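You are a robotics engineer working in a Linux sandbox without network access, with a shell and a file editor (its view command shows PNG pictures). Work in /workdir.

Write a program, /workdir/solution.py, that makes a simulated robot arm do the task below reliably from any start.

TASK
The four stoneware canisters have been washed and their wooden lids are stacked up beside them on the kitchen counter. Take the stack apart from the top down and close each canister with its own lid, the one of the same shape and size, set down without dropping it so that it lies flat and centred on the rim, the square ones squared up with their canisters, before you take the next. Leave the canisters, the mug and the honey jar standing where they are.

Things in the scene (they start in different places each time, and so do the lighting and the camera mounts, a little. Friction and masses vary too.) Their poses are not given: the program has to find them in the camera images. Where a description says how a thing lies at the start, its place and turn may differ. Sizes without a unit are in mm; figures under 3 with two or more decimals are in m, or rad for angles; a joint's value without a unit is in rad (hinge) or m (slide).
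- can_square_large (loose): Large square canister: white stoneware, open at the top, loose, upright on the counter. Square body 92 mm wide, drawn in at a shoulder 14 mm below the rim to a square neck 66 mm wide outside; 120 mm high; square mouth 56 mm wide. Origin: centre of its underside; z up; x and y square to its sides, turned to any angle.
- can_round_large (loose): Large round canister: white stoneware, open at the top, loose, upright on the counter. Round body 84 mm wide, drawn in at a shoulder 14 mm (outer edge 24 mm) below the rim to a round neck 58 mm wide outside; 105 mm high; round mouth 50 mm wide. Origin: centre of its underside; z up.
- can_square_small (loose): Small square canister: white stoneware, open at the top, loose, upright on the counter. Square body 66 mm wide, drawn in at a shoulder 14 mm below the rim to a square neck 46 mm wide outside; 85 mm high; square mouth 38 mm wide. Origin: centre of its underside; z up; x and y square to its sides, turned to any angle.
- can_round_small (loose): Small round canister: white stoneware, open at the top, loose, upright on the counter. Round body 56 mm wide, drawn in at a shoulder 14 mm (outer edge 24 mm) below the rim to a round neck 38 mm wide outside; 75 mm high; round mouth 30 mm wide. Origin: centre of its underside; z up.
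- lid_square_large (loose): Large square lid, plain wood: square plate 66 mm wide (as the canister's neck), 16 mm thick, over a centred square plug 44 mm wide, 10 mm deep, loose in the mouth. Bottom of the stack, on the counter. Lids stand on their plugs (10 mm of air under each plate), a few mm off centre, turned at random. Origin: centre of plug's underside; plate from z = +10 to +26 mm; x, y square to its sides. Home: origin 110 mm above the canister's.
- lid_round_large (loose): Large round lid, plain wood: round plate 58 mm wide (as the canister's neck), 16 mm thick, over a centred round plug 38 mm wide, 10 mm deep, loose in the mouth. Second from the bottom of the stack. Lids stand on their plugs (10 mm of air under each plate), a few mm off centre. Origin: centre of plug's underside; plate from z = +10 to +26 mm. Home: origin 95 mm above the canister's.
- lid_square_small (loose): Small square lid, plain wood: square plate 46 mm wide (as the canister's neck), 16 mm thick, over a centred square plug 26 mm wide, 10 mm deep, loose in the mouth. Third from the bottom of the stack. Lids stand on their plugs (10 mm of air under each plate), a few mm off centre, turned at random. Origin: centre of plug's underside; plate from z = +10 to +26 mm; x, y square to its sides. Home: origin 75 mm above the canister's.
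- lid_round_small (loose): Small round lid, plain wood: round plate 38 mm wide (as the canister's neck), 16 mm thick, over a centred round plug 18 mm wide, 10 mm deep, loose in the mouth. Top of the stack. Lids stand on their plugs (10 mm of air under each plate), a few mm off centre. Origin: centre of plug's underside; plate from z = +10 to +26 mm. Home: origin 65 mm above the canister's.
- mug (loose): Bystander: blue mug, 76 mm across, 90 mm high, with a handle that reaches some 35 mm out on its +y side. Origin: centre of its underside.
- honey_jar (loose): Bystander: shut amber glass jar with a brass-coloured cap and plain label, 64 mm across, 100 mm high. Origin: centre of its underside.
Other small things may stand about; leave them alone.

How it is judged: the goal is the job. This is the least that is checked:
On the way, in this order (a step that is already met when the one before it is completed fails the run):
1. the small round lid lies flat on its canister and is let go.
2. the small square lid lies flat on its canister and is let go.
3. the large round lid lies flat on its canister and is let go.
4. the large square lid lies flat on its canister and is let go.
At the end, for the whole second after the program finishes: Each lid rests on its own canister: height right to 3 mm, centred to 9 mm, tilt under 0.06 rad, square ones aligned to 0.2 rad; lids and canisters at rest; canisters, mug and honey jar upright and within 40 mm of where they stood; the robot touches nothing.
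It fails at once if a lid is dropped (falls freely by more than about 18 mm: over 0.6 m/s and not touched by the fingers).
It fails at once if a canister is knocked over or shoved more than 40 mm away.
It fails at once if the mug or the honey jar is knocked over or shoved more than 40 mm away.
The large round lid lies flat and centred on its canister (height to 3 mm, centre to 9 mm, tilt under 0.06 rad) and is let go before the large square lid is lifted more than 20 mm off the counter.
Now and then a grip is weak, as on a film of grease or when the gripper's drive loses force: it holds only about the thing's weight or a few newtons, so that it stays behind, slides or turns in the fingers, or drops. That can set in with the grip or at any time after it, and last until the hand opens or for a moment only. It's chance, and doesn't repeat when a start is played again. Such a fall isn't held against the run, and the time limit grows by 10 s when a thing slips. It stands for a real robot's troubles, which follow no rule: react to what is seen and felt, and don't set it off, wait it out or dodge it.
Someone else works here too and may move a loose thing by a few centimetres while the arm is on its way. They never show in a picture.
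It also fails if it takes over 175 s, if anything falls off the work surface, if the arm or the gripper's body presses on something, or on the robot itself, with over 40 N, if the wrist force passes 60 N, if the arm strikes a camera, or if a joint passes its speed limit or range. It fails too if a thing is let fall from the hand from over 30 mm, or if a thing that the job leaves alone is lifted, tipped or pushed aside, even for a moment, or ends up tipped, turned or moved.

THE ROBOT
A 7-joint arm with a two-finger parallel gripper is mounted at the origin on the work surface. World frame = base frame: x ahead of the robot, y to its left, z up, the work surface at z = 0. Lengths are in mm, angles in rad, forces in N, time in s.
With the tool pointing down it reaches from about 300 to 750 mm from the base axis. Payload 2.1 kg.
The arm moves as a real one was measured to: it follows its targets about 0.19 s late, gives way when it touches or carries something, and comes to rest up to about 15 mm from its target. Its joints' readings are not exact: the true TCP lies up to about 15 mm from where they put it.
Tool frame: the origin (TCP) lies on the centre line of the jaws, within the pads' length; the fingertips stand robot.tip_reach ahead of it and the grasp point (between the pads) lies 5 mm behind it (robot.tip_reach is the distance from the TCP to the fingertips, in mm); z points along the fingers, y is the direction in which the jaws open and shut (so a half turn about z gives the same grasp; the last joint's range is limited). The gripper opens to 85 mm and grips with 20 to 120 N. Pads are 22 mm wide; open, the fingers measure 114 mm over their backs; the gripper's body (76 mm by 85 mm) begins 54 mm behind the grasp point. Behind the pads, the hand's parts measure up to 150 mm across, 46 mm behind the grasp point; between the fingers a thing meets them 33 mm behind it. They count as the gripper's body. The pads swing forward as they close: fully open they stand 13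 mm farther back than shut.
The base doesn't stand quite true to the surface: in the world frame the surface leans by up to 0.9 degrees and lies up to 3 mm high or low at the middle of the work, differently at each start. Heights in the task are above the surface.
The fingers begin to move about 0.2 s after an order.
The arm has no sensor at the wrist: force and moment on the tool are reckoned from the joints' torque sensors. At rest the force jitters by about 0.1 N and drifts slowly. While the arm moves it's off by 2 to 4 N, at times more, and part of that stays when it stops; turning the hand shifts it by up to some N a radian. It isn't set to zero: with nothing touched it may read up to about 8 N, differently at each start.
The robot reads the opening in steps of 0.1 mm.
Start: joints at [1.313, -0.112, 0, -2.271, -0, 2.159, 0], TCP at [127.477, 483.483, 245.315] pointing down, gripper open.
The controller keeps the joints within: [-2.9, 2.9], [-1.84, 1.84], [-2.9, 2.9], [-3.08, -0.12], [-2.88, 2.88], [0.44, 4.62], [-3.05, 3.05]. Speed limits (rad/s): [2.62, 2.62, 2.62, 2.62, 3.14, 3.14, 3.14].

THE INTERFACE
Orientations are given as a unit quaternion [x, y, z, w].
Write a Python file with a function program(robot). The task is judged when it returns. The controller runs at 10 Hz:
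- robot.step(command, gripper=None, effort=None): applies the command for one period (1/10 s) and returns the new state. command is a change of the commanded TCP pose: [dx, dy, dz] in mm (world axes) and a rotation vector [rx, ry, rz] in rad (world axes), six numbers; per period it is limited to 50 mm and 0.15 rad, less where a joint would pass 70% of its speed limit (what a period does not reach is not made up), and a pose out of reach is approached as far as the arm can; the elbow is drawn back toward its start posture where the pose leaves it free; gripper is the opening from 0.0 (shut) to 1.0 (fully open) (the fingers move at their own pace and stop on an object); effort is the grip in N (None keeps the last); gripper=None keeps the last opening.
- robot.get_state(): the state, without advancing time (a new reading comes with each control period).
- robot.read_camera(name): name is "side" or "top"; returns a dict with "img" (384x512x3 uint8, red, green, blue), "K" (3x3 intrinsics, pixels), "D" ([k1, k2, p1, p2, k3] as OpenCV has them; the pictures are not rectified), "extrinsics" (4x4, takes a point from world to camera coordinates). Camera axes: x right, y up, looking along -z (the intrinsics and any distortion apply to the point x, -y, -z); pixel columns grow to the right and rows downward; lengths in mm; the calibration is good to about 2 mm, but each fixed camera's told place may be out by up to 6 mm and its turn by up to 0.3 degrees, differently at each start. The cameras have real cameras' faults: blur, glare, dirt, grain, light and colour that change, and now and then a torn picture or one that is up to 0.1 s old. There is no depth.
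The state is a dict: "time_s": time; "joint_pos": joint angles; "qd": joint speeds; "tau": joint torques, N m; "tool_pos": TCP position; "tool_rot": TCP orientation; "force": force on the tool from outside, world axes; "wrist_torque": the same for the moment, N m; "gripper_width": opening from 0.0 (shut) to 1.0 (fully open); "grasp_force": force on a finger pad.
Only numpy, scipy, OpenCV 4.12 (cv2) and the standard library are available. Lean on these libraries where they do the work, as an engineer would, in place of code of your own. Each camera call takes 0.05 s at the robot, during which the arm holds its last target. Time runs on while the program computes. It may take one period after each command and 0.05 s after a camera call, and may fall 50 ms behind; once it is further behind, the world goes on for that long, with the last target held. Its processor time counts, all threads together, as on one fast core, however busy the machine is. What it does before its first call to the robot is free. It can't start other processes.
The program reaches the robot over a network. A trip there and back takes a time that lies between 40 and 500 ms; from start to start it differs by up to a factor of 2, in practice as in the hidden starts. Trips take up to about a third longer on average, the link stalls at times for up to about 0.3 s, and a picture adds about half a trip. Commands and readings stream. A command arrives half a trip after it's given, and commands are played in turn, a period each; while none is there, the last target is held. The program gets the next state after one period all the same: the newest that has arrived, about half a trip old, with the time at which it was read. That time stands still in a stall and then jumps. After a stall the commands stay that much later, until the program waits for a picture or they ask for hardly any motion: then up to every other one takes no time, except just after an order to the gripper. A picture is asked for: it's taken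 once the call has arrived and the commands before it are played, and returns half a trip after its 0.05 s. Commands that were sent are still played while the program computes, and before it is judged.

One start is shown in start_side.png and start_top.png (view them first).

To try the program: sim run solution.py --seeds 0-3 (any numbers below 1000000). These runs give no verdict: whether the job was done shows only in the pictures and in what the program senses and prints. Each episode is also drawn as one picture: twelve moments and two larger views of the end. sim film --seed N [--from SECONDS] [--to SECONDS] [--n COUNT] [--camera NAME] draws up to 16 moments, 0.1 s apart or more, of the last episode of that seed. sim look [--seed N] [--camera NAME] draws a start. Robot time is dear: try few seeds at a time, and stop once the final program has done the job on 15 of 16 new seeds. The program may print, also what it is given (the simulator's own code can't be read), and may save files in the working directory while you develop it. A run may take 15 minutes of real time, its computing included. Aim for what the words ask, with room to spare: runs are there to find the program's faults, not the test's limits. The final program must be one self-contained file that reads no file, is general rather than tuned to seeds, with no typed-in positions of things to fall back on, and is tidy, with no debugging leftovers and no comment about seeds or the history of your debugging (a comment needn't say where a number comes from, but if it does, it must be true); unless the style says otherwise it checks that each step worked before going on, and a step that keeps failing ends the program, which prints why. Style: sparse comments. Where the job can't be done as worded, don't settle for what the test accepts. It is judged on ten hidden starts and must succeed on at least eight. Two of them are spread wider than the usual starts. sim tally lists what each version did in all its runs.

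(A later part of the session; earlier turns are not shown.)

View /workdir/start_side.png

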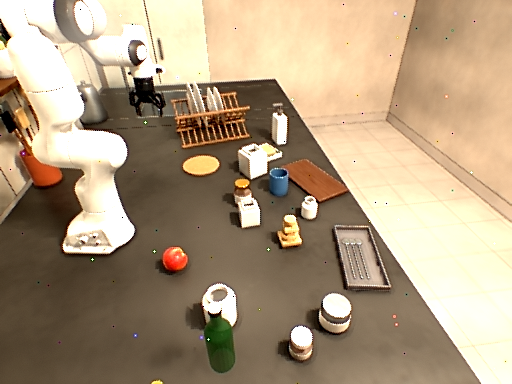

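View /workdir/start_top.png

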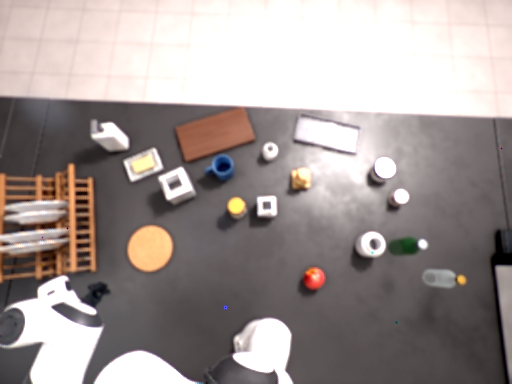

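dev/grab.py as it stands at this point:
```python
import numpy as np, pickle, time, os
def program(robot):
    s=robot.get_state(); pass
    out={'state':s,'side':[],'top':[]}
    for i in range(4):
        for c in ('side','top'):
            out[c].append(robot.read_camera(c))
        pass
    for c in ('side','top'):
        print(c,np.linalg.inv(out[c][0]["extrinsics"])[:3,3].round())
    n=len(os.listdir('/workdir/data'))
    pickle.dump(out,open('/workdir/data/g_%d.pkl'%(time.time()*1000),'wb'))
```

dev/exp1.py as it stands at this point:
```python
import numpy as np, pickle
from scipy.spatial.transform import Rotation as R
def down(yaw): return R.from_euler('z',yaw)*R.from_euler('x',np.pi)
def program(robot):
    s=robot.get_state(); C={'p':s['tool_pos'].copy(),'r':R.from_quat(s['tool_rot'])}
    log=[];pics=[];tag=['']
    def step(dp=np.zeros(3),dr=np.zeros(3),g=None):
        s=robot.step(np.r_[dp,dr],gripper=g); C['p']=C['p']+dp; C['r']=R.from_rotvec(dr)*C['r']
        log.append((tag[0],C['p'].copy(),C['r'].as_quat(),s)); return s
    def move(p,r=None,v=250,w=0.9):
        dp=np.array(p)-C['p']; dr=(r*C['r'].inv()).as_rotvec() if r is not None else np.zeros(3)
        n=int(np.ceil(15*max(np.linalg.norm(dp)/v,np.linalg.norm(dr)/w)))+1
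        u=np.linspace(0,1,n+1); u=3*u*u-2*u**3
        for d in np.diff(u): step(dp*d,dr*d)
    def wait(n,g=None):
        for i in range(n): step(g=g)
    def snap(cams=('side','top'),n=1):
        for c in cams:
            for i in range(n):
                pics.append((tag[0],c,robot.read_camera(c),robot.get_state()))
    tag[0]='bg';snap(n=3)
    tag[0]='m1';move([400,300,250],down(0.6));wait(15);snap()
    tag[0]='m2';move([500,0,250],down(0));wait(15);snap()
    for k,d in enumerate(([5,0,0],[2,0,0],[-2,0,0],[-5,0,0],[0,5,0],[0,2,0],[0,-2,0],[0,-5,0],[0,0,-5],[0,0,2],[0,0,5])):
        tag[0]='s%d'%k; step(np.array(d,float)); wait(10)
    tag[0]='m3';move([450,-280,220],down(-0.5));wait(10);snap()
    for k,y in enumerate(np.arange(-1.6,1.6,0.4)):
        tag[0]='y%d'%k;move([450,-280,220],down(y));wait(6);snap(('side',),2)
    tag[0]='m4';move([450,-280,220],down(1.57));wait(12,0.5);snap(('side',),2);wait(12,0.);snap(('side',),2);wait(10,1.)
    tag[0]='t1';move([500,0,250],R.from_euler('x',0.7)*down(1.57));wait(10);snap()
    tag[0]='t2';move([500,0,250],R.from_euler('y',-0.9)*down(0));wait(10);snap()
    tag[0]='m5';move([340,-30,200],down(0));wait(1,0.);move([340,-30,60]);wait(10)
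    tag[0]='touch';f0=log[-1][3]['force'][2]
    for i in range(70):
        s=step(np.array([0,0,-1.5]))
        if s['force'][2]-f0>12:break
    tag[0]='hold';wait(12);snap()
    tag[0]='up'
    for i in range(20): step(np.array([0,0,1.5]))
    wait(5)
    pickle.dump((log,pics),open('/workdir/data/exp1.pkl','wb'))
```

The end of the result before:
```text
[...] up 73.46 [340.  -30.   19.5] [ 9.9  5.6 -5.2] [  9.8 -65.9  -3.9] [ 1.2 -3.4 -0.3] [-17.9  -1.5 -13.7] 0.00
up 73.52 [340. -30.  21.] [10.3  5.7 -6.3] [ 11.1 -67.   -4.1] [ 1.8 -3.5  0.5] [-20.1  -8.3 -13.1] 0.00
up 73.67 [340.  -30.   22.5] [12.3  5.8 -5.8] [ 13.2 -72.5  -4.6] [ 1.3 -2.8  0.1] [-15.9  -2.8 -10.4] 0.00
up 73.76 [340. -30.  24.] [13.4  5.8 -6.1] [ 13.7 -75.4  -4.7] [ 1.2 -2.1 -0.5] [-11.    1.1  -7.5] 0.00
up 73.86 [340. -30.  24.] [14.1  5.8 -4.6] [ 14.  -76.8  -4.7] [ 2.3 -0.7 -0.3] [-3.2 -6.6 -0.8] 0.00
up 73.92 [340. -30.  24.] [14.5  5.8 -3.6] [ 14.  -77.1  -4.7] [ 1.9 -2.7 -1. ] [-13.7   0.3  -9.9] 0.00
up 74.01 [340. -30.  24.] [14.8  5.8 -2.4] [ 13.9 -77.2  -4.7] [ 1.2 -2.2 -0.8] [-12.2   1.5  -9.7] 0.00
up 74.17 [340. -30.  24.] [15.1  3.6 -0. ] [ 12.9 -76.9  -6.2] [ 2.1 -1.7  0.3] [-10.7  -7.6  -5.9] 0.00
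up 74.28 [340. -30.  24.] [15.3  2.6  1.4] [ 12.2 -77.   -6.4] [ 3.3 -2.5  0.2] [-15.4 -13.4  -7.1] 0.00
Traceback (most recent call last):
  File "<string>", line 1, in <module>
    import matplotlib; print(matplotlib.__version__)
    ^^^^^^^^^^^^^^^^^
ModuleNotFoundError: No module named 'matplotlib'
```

```bash
cd /workdir; cat > dev/lib.py <<'E'
import numpy as np, cv2, pickle
from scipy.spatial.transform import Rotation as R
def proj(c,P):
    P=np.asarray(P,float).reshape(-1,3); E=c['extrinsics']; X=(P@E[:3,:3].T+E[:3,3])*[1,-1,-1]
    return cv2.projectPoints(X,np.zeros(3),np.zeros(3),c['K'],np.asarray(c['D']))[0][:,0]
def crop(img,uv,h=40,k=4):
    M=np.array([[k,0,-k*(uv[0]-h)],[0,k,-k*(uv[1]-h)]],float)
    return cv2.warpAffine(img,M,(2*h*k,2*h*k),flags=cv2.INTER_CUBIC)
def tile(ims,n):
    ims=list(ims)
    while len(ims)%n: ims.append(np.zeros_like(ims[0]))
    return np.vstack([np.hstack(ims[i:i+n]) for i in range(0,len(ims),n)])
E
python3 - <<'E'
import sys; sys.path.insert(0,'dev')
from lib import *
log,pics=pickle.load(open('data/exp1.pkl','rb'))
ims=[];seen=set()
for t,c,d,s in pics:
    if (t,c) in seen and t!='m4':continue
    seen.add((t,c))
    r=R.from_quat(s['tool_rot']); uv=proj(d,[s['tool_pos']+r.apply([0,0,-40]),s['tool_pos']])
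    im=crop(d['img'][...,::-1].copy(),uv[0]); p=((uv[1]-uv[0]+40)*4).astype(int); cv2.circle(im,tuple(map(int,p)),3,(0,0,255),-1)
    cv2.putText(im,t+c,(3,15),0,.6,(0,255,0),2); ims.append(im)
cv2.imwrite('dev/a.png',tile(ims,6))
print(pics[-1][3])
E
```

View /workdir/dev/a.png

View /workdir/pics/film_13_3.png

```text
{'time_s': 71.7833, 'joint_pos': array([-0.41425015,  0.08616667,  0.24447486, -2.91050916, -0.36739647,
        3.05408706,  0.18002736]), 'qd': array([ 0.00250908, -0.00080613,  0.00125987, -0.00095384,  0.00210132,
        0.00139312,  0.00134152]), 'tau': array([ 7.89354576e-01, -1.67886908e+01, -4.00315060e-01,  9.88704548e+00,
        6.58717099e-01,  3.31445839e+00,  4.35821744e-03]), 'tool_pos': array([346.22020726, -29.41603707,  12.5676145 ]), 'tool_rot': array([0.99942218, 0.00685665, 0.0314118 , 0.01102713]), 'force': array([-7.7846497 ,  0.43229399, 25.00770008]), 'wrist_torque': array([ 0.62821648,  2.52489927, -0.11491665]), 'grasp_force': 12.351708982314449, 'gripper_width': 0.0}
```

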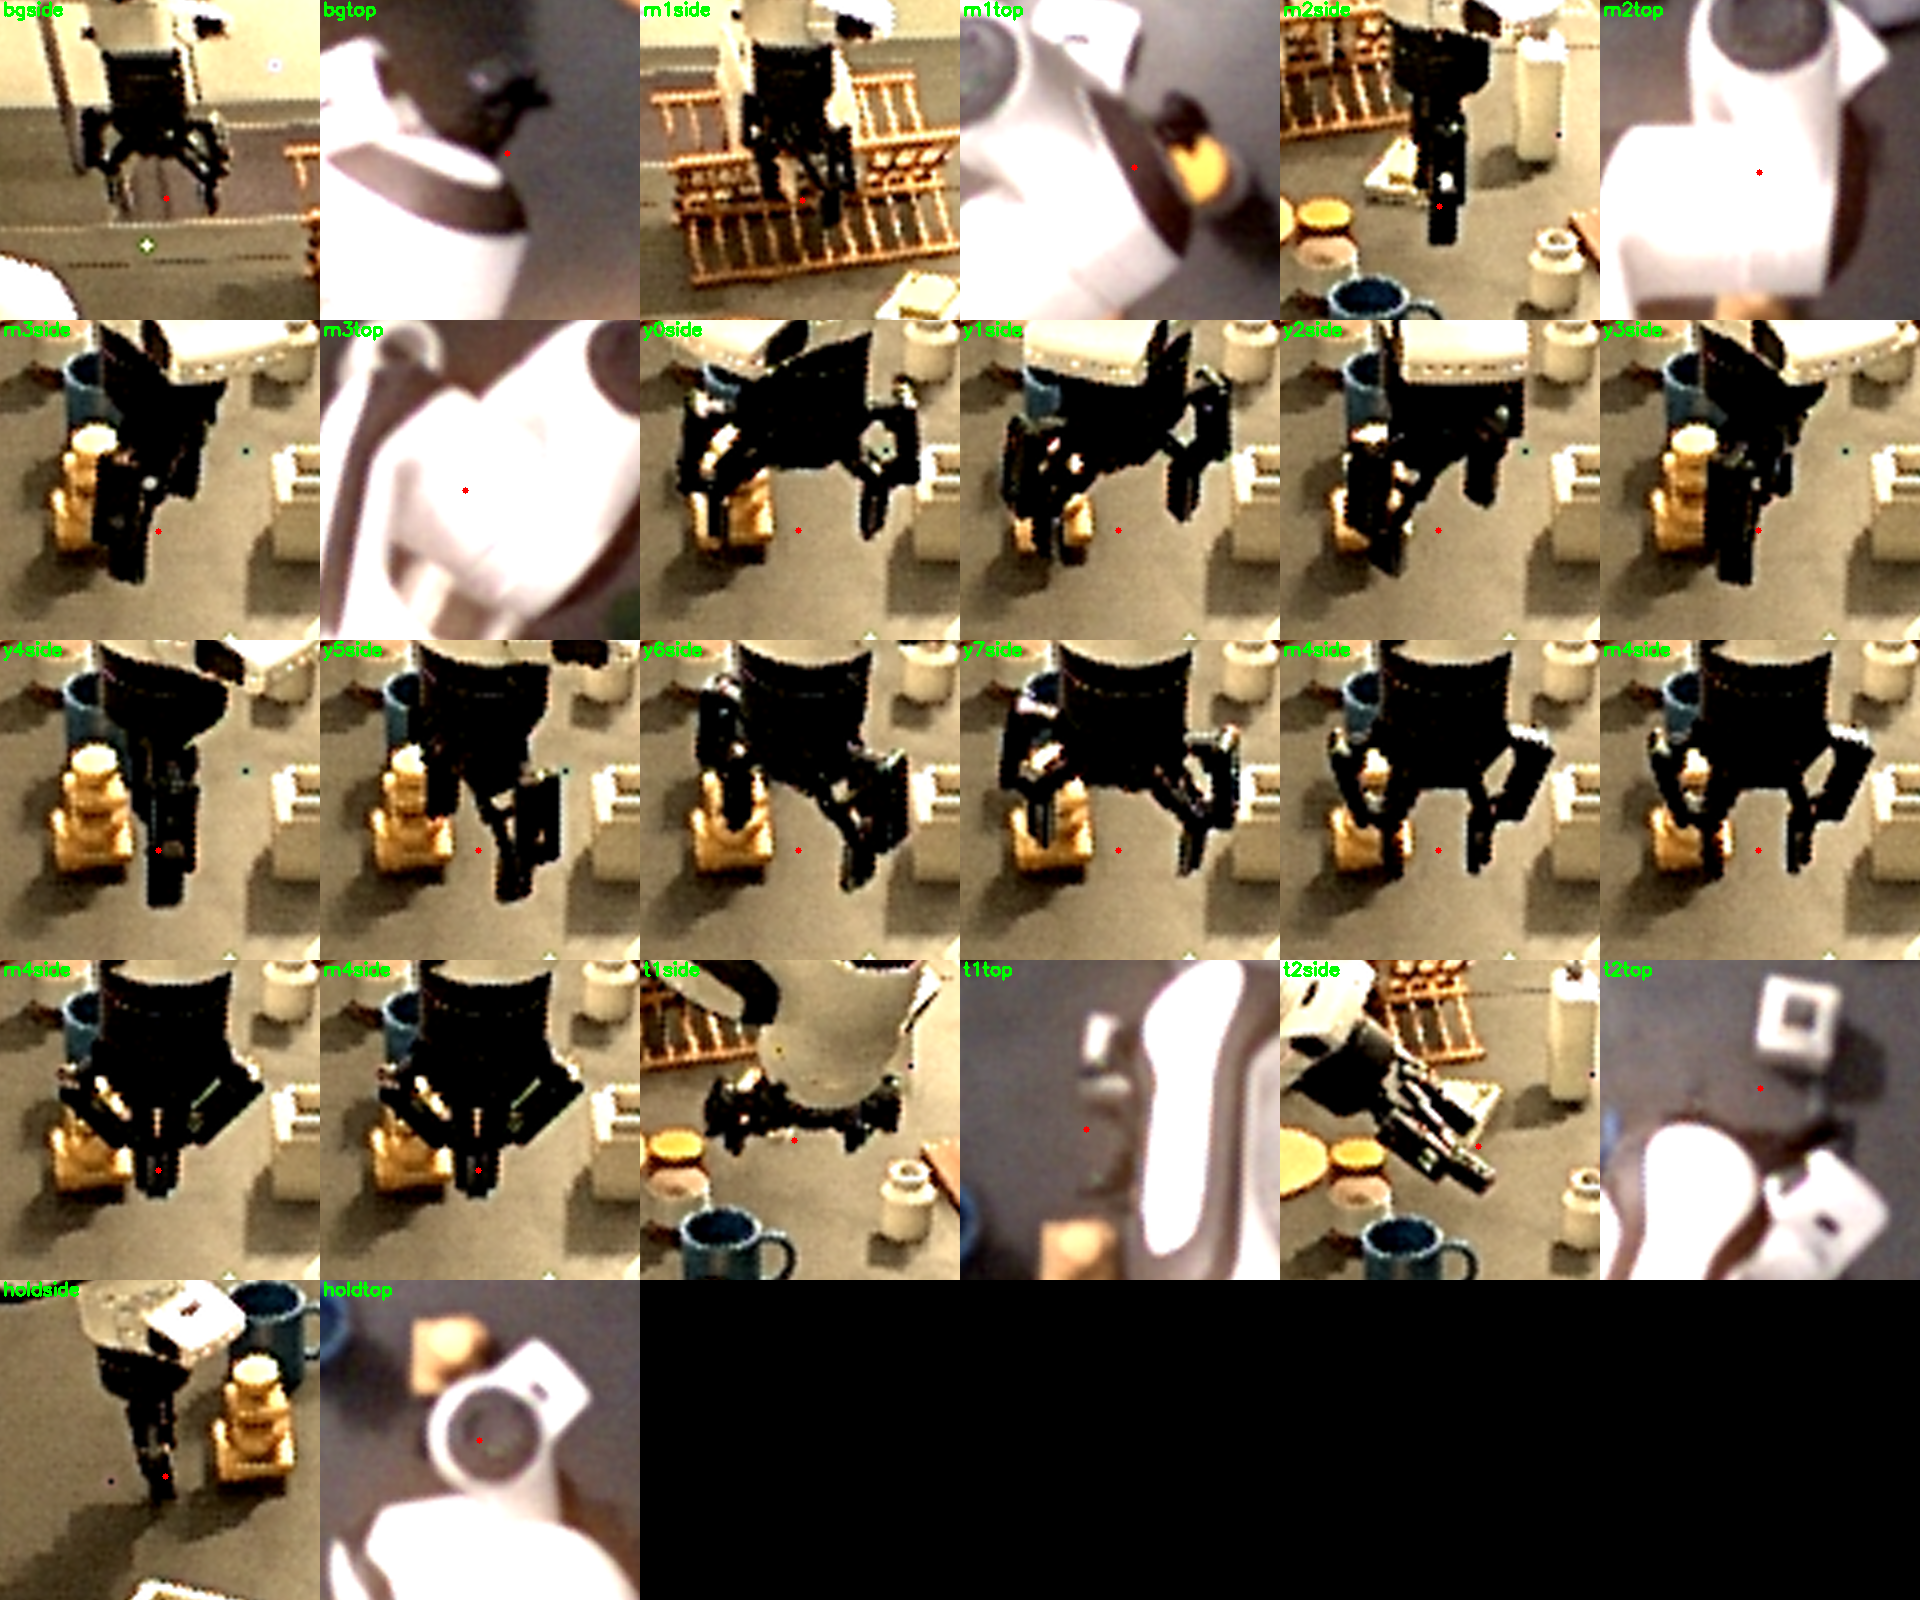

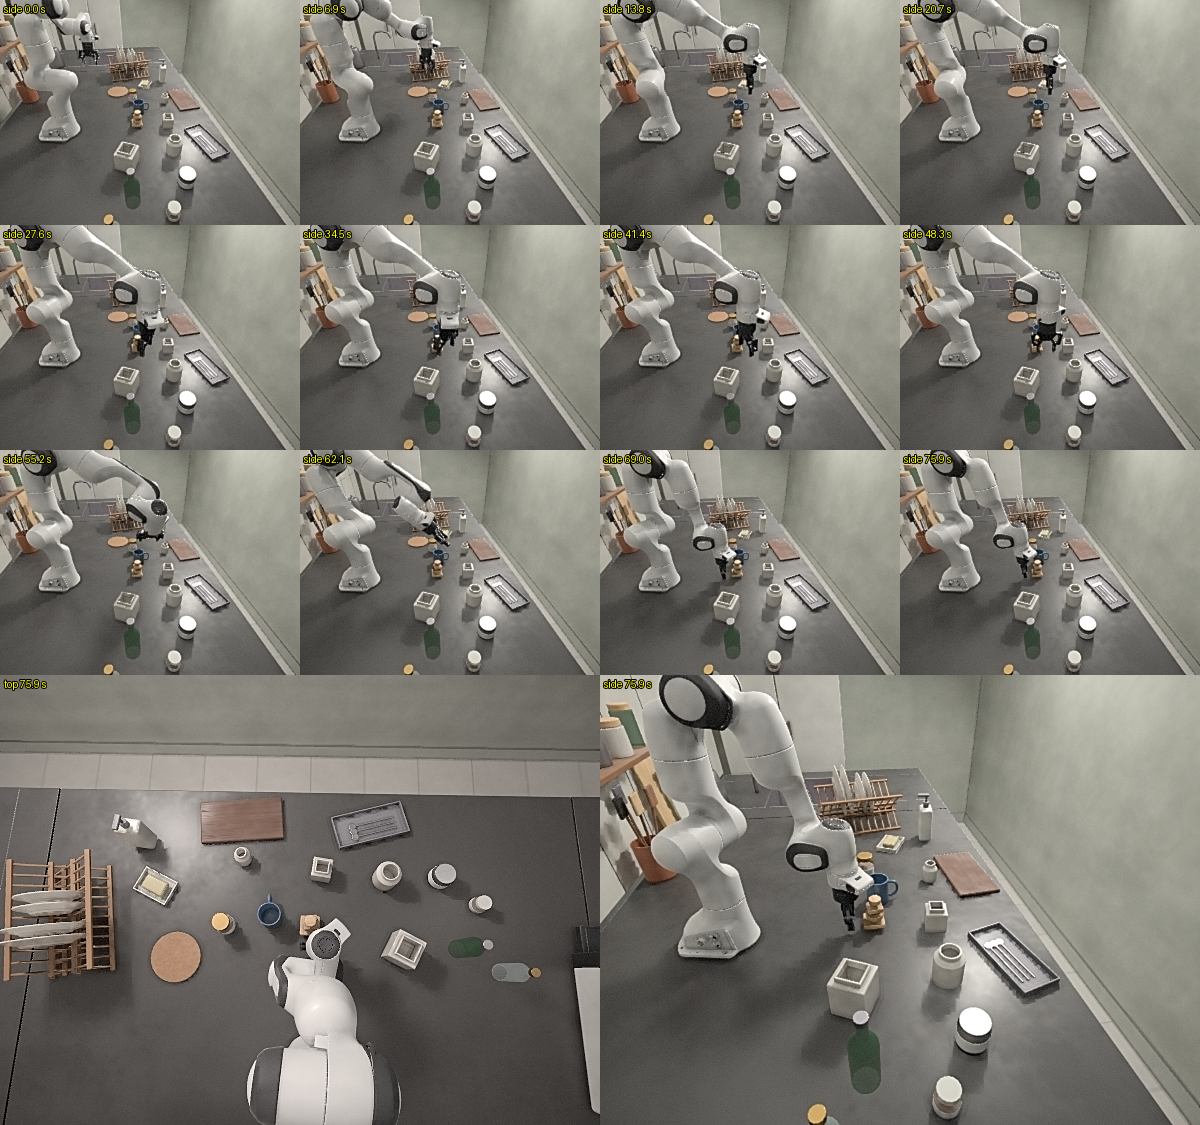

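```bash
cd /workdir; for s in $(seq 12 31); do sim run dev/grab.py --seeds $s >/dev/null; mv data/g_* data/s$s.pkl; done
cat > dev/vis.py <<'E'
import cv2
import numpy as np
from scipy.optimize import least_squares
from scipy.spatial.transform import Rotation

cv2.setNumThreads(1)

# square, body width, neck (= lid plate) width, mouth width, height
CANS = {
    "small round": (False, 56, 38, 30, 75),
    "small square": (True, 66, 46, 38, 85),
    "large round": (False, 84, 58, 50, 105),
    "large square": (True, 92, 66, 56, 120),
}
ORDER = list(CANS)
PLUG, LID = 10.0, 26.0
QUARTER = np.pi / 2
UP = np.array([0.0, 0.0, 1.0])


class Camera:
    def __init__(self, name, shot):
        self.name = name
        self.K, self.D = np.array(shot["K"], float), np.array(shot["D"], float)
        E = np.diag([1.0, -1.0, -1.0]) @ np.array(shot["extrinsics"], float)[:3]
        self.R, self.t = E[:, :3], E[:, 3]
        self.pos = -self.R.T @ self.t
        self.blur = {"side": 0.75, "top": 1.25}[name]

    def project(self, points):
        X = np.reshape(points, (-1, 3)) @ self.R.T + self.t
        x, y = X[:, 0] / X[:, 2], X[:, 1] / X[:, 2]
        k1, k2, p1, p2, k3 = self.D
        r2 = x * x + y * y
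        f = 1 + r2 * (k1 + r2 * (k2 + r2 * k3))
        u = x * f + 2 * p1 * x * y + p2 * (r2 + 2 * x * x)
        v = y * f + 2 * p2 * x * y + p1 * (r2 + 2 * y * y)
        return np.stack([u, v], 1) @ self.K[:2, :2].T + self.K[:2, 2]


def ring(square, width, z):
    n = 4 if square else 16
    a = (np.arange(n) + 0.5) * 2 * np.pi / n
    r = width / 2 * (np.sqrt(2) if square else 1.013)
    return np.stack([r * np.cos(a), r * np.sin(a), np.full(n, float(z))], 1)


def prism(square, width, z0, z1, side, top, top_width=None):
    return ring(square, width, z0), ring(square, top_width or width, z1), side, top


def placed(solids, pos, turn):
    M = Rotation.from_rotvec(UP * turn).as_matrix() if np.isscalar(turn) else turn
    return [(a @ M.T + pos, b @ M.T + pos, side, top) for a, b, side, top in solids]


def can_shape(name):
    square, body, neck, mouth, h = CANS[name]
    if square:
        trunk = [prism(True, body, 0, h - 14, 0.65, 1.0)]
    else:
        trunk = [prism(False, body, 0, h - 24, 0.65, 1.0), prism(False, body, h - 24, h - 14, 0.95, 1.0, neck)]
    return trunk + [prism(square, neck, h - 14, h, 0.65, 1.0), prism(square, mouth, h, h, 0.3, 0.3)]


def lid_shape(name, top=1.0, square=None):
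    square, plate = CANS[name][0] if square is None else square, CANS[name][2]
    return [prism(square, plate - 20, 0, PLUG, 0.15, 0.15), prism(square, plate, PLUG, LID, 0.55, top)]


def render(cam, solids, back=0.0, pad=4, k=3):
    """Paints convex solids in the order given; returns the picture and its corner pixel."""
    pts = np.concatenate([np.concatenate(s[:2]) for s in solids])
    px = cam.project(pts)
    lo = np.floor(px.min(0)).astype(int) - pad
    w, h = np.ceil(px.max(0)).astype(int) + pad + 1 - lo
    px = np.round(((px - lo + 0.5) * k - 0.5) * 16).astype(np.int32)
    img = np.full((h * k, w * k), back, np.float32)
    i = 0
    for a, _, side, top in solids:
        n = len(a)
        cv2.fillConvexPoly(img, cv2.convexHull(px[i:i + 2 * n]), side, shift=4)
        if top != side:
            cv2.fillConvexPoly(img, px[i + n:i + 2 * n], top, shift=4)
        i += 2 * n
    return cv2.resize(img, (w, h), interpolation=cv2.INTER_AREA), lo


def gradient(img, sigma):
    return np.dstack([cv2.Sobel(cv2.GaussianBlur(img, (0, 0), sigma), cv2.CV_32F, dx, 1 - dx, scale=0.125) for dx in (1, 0)])


class View:
    """Several frames of one camera, merged, as contrast-normalised edge fields."""
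    PAD = 80

    def __init__(self, cam, frames):
        self.cam = cam
        img = np.mean(frames, 0, dtype=np.float32)
        self.img = img
        self.fields = {}

    def field(self, kind):
        if kind not in self.fields:
            r, g, b = cv2.split(self.img)
            plane = {"light": (r + g + b) / 3, "warm": r - b, "wood": r - 0.4 * b}[kind]
            grad = gradient(plane, 0.7 if kind != "warm" else 1.0)
            size = cv2.magnitude(grad[..., 0].copy(), grad[..., 1].copy())
            floor = 1.5 * np.median(size[120:300:2, 130:400:2]) + 0.3
            level = np.sqrt(cv2.GaussianBlur(size * size, (0, 0), 3.0) + floor ** 2)
            self.fields[kind] = cv2.copyMakeBorder(grad / level[..., None], *[self.PAD] * 4, cv2.BORDER_CONSTANT)
        return self.fields[kind]

    def scores(self, solids, kind, reach, back=0.0):
        """Match quality for every shift of the model by up to `reach` pixels."""
        img, lo = render(self.cam, solids, back)
        t = gradient(img, self.cam.blur)
        t /= np.abs(np.linalg.norm(t, axis=2)).sum()
        x, y = lo + self.PAD - reach
        if min(x, y) < 0: return np.zeros((2 * reach + 1,) * 2, np.float32)
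        area = self.field(kind)[y:y + t.shape[0] + 2 * reach, x:x + t.shape[1] + 2 * reach]
        if area.shape[0] < t.shape[0] + 2 * reach or area.shape[1] < t.shape[1] + 2 * reach:
            return np.zeros((2 * reach + 1,) * 2, np.float32)
        return cv2.matchTemplate(area, t, cv2.TM_CCORR)


def sweep(views, shape, kinds, centre, half, yaws, mid, step=3.0):
    """Scores an upright thing on a grid about `centre`; returns the best score and yaw of each point."""
    g = np.arange(-half, half + 0.1, step)
    grid = np.stack([*np.meshgrid(g, g), np.zeros((len(g), len(g)))], -1) + centre
    total = np.zeros((len(yaws), len(g), len(g)), np.float32)
    for view in views:
        shift = (view.cam.project(grid + UP * mid) - view.cam.project(centre + UP * mid)).reshape(len(g), len(g), 2)
        reach = int(np.abs(shift).max()) + 2
        for i, yaw in enumerate(yaws):
            solids = placed(shape, centre, float(yaw))
            s = sum(w * view.scores(solids, kind, reach) for kind, w in kinds.items())
            total[i] += cv2.remap(s, (shift + reach).astype(np.float32), None, cv2.INTER_CUBIC)
    return grid, total.max(0) / len(views), np.asarray(yaws)[total.argmax(0)]

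YAWS = np.arange(6) * QUARTER / 6
def stack_shape():
    out = []
    for i, n in enumerate(ORDER[::-1]):
        s = lid_shape(n, top=0.8 + 0.1 * i)
        if n == "small square": s = [prism(False, 28, 0, PLUG, .15, .15), prism(False, 52, PLUG, LID, .55, .95)]
        out += placed(s, UP * LID * i, 0.0)
    return out
THINGS = {n: (can_shape(n), {"light": 1.0}, YAWS if CANS[n][0] else [0.0], CANS[n][4] * 0.75) for n in CANS}
THINGS["stack"] = (stack_shape(), {"light": 0.5, "warm": 0.5}, YAWS[::2], 50)
THINGS["mug"] = ([prism(False, 76, 0, 90, -1., -1.)], {"warm": 1.0}, [0.0], 50)
THINGS["honey"] = ([prism(False, 64, 0, 80, .0, .0), prism(False, 56, 86, 100, 1., 1.)], {"warm": 0.75, "light":0.25}, [0.0], 95)

def survey(views):
    found = {n: [] for n in THINGS}
    for x in (390, 540, 690):
        for y in np.arange(-450, 451, 150):
            if np.hypot(x, y) > 800: continue
            for n, (shape, kinds, yaws, mid) in THINGS.items():
                grid, s, yaw = sweep(views, shape, kinds, np.array([x, y, 0.0]), 81, yaws, mid)
                peak = (s == cv2.dilate(s, np.ones((11, 11)))) & (s > 0.15)
                found[n] += list(zip(s[peak], grid[peak], yaw[peak]))
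    for n in found:
        keep = []
        for c in sorted(found[n], key=lambda c: -c[0]):
            if all(np.linalg.norm(c[1] - k[1]) > 40 for k in keep) and len(keep) < 5: keep.append(c)
        found[n] = keep
    return found
E
cat > dev/t1.py <<'E'
import sys,time; sys.path.insert(0,'dev')
from lib import *; from vis import *
np.set_printoptions(precision=0,suppress=True)
ims=[]
for s in range(32):
    d=pickle.load(open(f'data/s{s}.pkl','rb'))
    t=time.process_time()
    views=[View(Camera(c,d[c][0]),[x['img'] for x in d[c][:4]]) for c in ('side','top')]
    f=survey(views)
    print(s,'%.1fs'%(time.process_time()-t),' | '.join('%s %.2f/%.2f'%(n[:7],c[0][0],c[1][0] if len(c)>1 else 0) for n,c in f.items()))
    v=views[1]; im=cv2.resize(v.img[100:310,100:440,::-1].astype(np.uint8),None,fx=1.45,fy=1.45)
    for n,c in f.items():
        p=(v.cam.project(c[0][1]+UP*60)[0]-[100,100])*1.45
        cv2.putText(im,''.join(w[0] for w in n.split()).upper(),(int(p[0])-8,int(p[1])+4),0,.45,(0,0,255),1)
    cv2.putText(im,str(s),(3,15),0,.6,(0,255,0),2); ims.append(im)
cv2.imwrite('dev/a.png',tile(ims[:16],4));cv2.imwrite('dev/b.png',tile(ims[16:],4))
E
python3 dev/t1.py
```

View /workdir/dev/a.png

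View /workdir/dev/b.png

```text
0 1.1s small r 0.91/0.51 | small s 0.88/0.57 | large r 0.77/0.46 | large s 0.79/0.30 | stack 0.56/0.45 | mug 1.12/0.60 | honey 1.03/0.57
1 1.1s small r 0.77/0.74 | small s 0.72/0.63 | large r 0.82/0.46 | large s 0.58/0.41 | stack 0.65/0.64 | mug 1.04/0.59 | honey 0.77/0.54
2 1.1s small r 0.58/0.48 | small s 0.65/0.53 | large r 0.74/0.37 | large s 0.56/0.30 | stack 0.55/0.33 | mug 1.02/0.48 | honey 0.47/0.36
3 1.1s small r 0.67/0.65 | small s 0.72/0.55 | large r 0.59/0.41 | large s 0.90/0.44 | stack 0.73/0.56 | mug 0.95/0.41 | honey 0.92/0.52
4 1.0s small r 0.97/0.85 | small s 0.93/0.76 | large r 1.04/0.46 | large s 0.98/0.29 | stack 0.70/0.65 | mug 0.84/0.51 | honey 0.78/0.55
5 1.0s small r 0.86/0.68 | small s 0.78/0.57 | large r 0.82/0.56 | large s 0.76/0.40 | stack 0.48/0.48 | mug 1.08/0.53 | honey 0.71/0.53
6 1.0s small r 0.75/0.42 | small s 0.69/0.53 | large r 0.58/0.40 | large s 0.62/0.33 | stack 0.66/0.66 | mug 0.47/0.38 | honey 0.71/0.44
7 1.1s small r 0.81/0.73 | small s 0.85/0.63 | large r 0.75/0.45 | large s 0.75/0.35 | stack 0.61/0.59 | mug 1.08/0.68 | honey 1.03/0.45
8 1.1s small r 1.05/0.91 | small s 1.04/0.70 | large r 1.05/0.57 | large s 0.95/0.36 | stack 0.86/0.62 | mug 1.12/0.60 | honey 1.02/0.64
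9 1.1s small r 0.67/0.56 | small s 0.74/0.46 | large r 0.73/0.48 | large s 0.39/0.29 | stack 0.31/0.25 | mug 0.91/0.39 | honey 0.52/0.36
10 1.1s small r 1.05/0.49 | small s 0.81/0.62 | large r 0.71/0.45 | large s 0.78/0.44 | stack 0.61/0.55 | mug 1.17/0.41 | honey 0.83/0.51
11 1.1s small r 0.89/0.79 | small s 0.71/0.66 | large r 0.89/0.42 | large s 0.78/0.27 | stack 0.60/0.45 | mug 0.80/0.56 | honey 0.70/0.49
12 1.1s small r 0.94/0.58 | small s 0.72/0.59 | large r 0.82/0.57 | large s 0.82/0.34 | stack 0.83/0.45 | mug 1.12/0.42 | honey 0.71/0.66
13 1.1s small r 0.58/0.45 | small s 0.71/0.57 | large r 0.76/0.40 | large s 0.72/0.37 | stack 0.77/0.54 | mug 0.99/0.50 | honey 0.71/0.62
14 1.1s small r 0.80/0.64 | small s 0.93/0.88 | large r 0.96/0.52 | large s 0.66/0.41 | stack 0.51/0.37 | mug 0.90/0.55 | honey 0.55/0.49
15 1.1s small r 0.97/0.62 | small s 0.80/0.80 | large r 0.82/0.45 | large s 0.68/0.43 | stack 0.82/0.60 | mug 1.14/0.56 | honey 1.13/0.67
16 1.1s small r 0.77/0.55 | small s 0.83/0.83 | large r 1.02/0.45 | large s 0.98/0.39 | stack 0.93/0.51 | mug 1.12/0.40 | honey 0.73/0.66
17 1.1s small r 0.72/0.71 | small s 0.93/0.78 | large r 1.00/0.50 | large s 0.71/0.31 | stack 0.60/0.44 | mug 1.09/0.49 | honey 0.51/0.45
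18 1.0s small r 0.79/0.60 | small s 0.62/0.45 | large r 0.51/0.42 | large s 0.70/0.31 | stack 0.43/0.30 | mug 1.01/0.63 | honey 0.50/0.41
19 1.0s small r 0.99/0.71 | small s 0.88/0.82 | large r 1.00/0.56 | large s 1.00/0.45 | stack 0.78/0.66 | mug 1.18/0.60 | honey 1.16/0.64
20 1.0s small r 0.99/0.51 | small s 0.94/0.76 | large r 0.88/0.53 | large s 0.79/0.38 | stack 0.77/0.56 | mug 0.95/0.47 | honey 0.95/0.63
21 1.1s small r 0.54/0.51 | small s 0.63/0.53 | large r 0.63/0.43 | large s 0.73/0.34 | stack 0.54/0.53 | mug 1.09/0.45 | honey 1.00/0.64
22 1.0s small r 0.95/0.59 | small s 0.85/0.68 | large r 0.99/0.45 | large s 0.88/0.34 | stack 0.59/0.52 | mug 0.97/0.42 | honey 0.86/0.59
23 1.0s small r 0.80/0.67 | small s 0.75/0.62 | large r 0.83/0.45 | large s 0.63/0.39 | stack 0.72/0.58 | mug 1.08/0.44 | honey 0.95/0.72
24 1.0s small r 0.57/0.56 | small s 0.66/0.59 | large r 0.59/0.37 | large s 0.52/0.35 | stack 0.65/0.58 | mug 1.05/0.70 | honey 0.75/0.61
25 1.0s small r 0.84/0.50 | small s 0.89/0.56 | large r 0.70/0.48 | large s 0.84/0.35 | stack 0.71/0.44 | mug 1.10/0.44 | honey 0.70/0.45
26 1.0s small r 1.03/0.78 | small s 0.81/0.62 | large r 1.04/0.49 | large s 0.83/0.36 | stack 0.86/0.64 | mug 1.18/0.51 | honey 0.89/0.70
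27 1.0s small r 0.85/0.57 | small s 0.71/0.60 | large r 0.81/0.54 | large s 0.82/0.36 | stack 0.55/0.44 | mug 1.14/0.56 | honey 0.85/0.52
28 1.0s small r 0.89/0.67 | small s 0.86/0.80 | large r 0.93/0.45 | large s 0.95/0.39 | stack 0.96/0.58 | mug 0.97/0.56 | honey 0.94/0.72
29 1.0s small r 0.63/0.63 | small s 0.99/0.55 | large r 0.67/0.49 | large s 0.84/0.37 | stack 0.60/0.48 | mug 1.10/0.63 | honey 0.59/0.52
30 1.0s small r 0.84/0.67 | small s 0.93/0.87 | large r 1.02/0.53 | large s 0.89/0.38 | stack 0.89/0.57 | mug 1.09/0.50 | honey 0.99/0.81
31 1.0s small r 0.67/0.52 | small s 0.52/0.49 | large r 0.48/0.43 | large s 0.57/0.28 | stack 0.45/0.44 | mug 0.86/0.41 | honey 0.66/0.41
```

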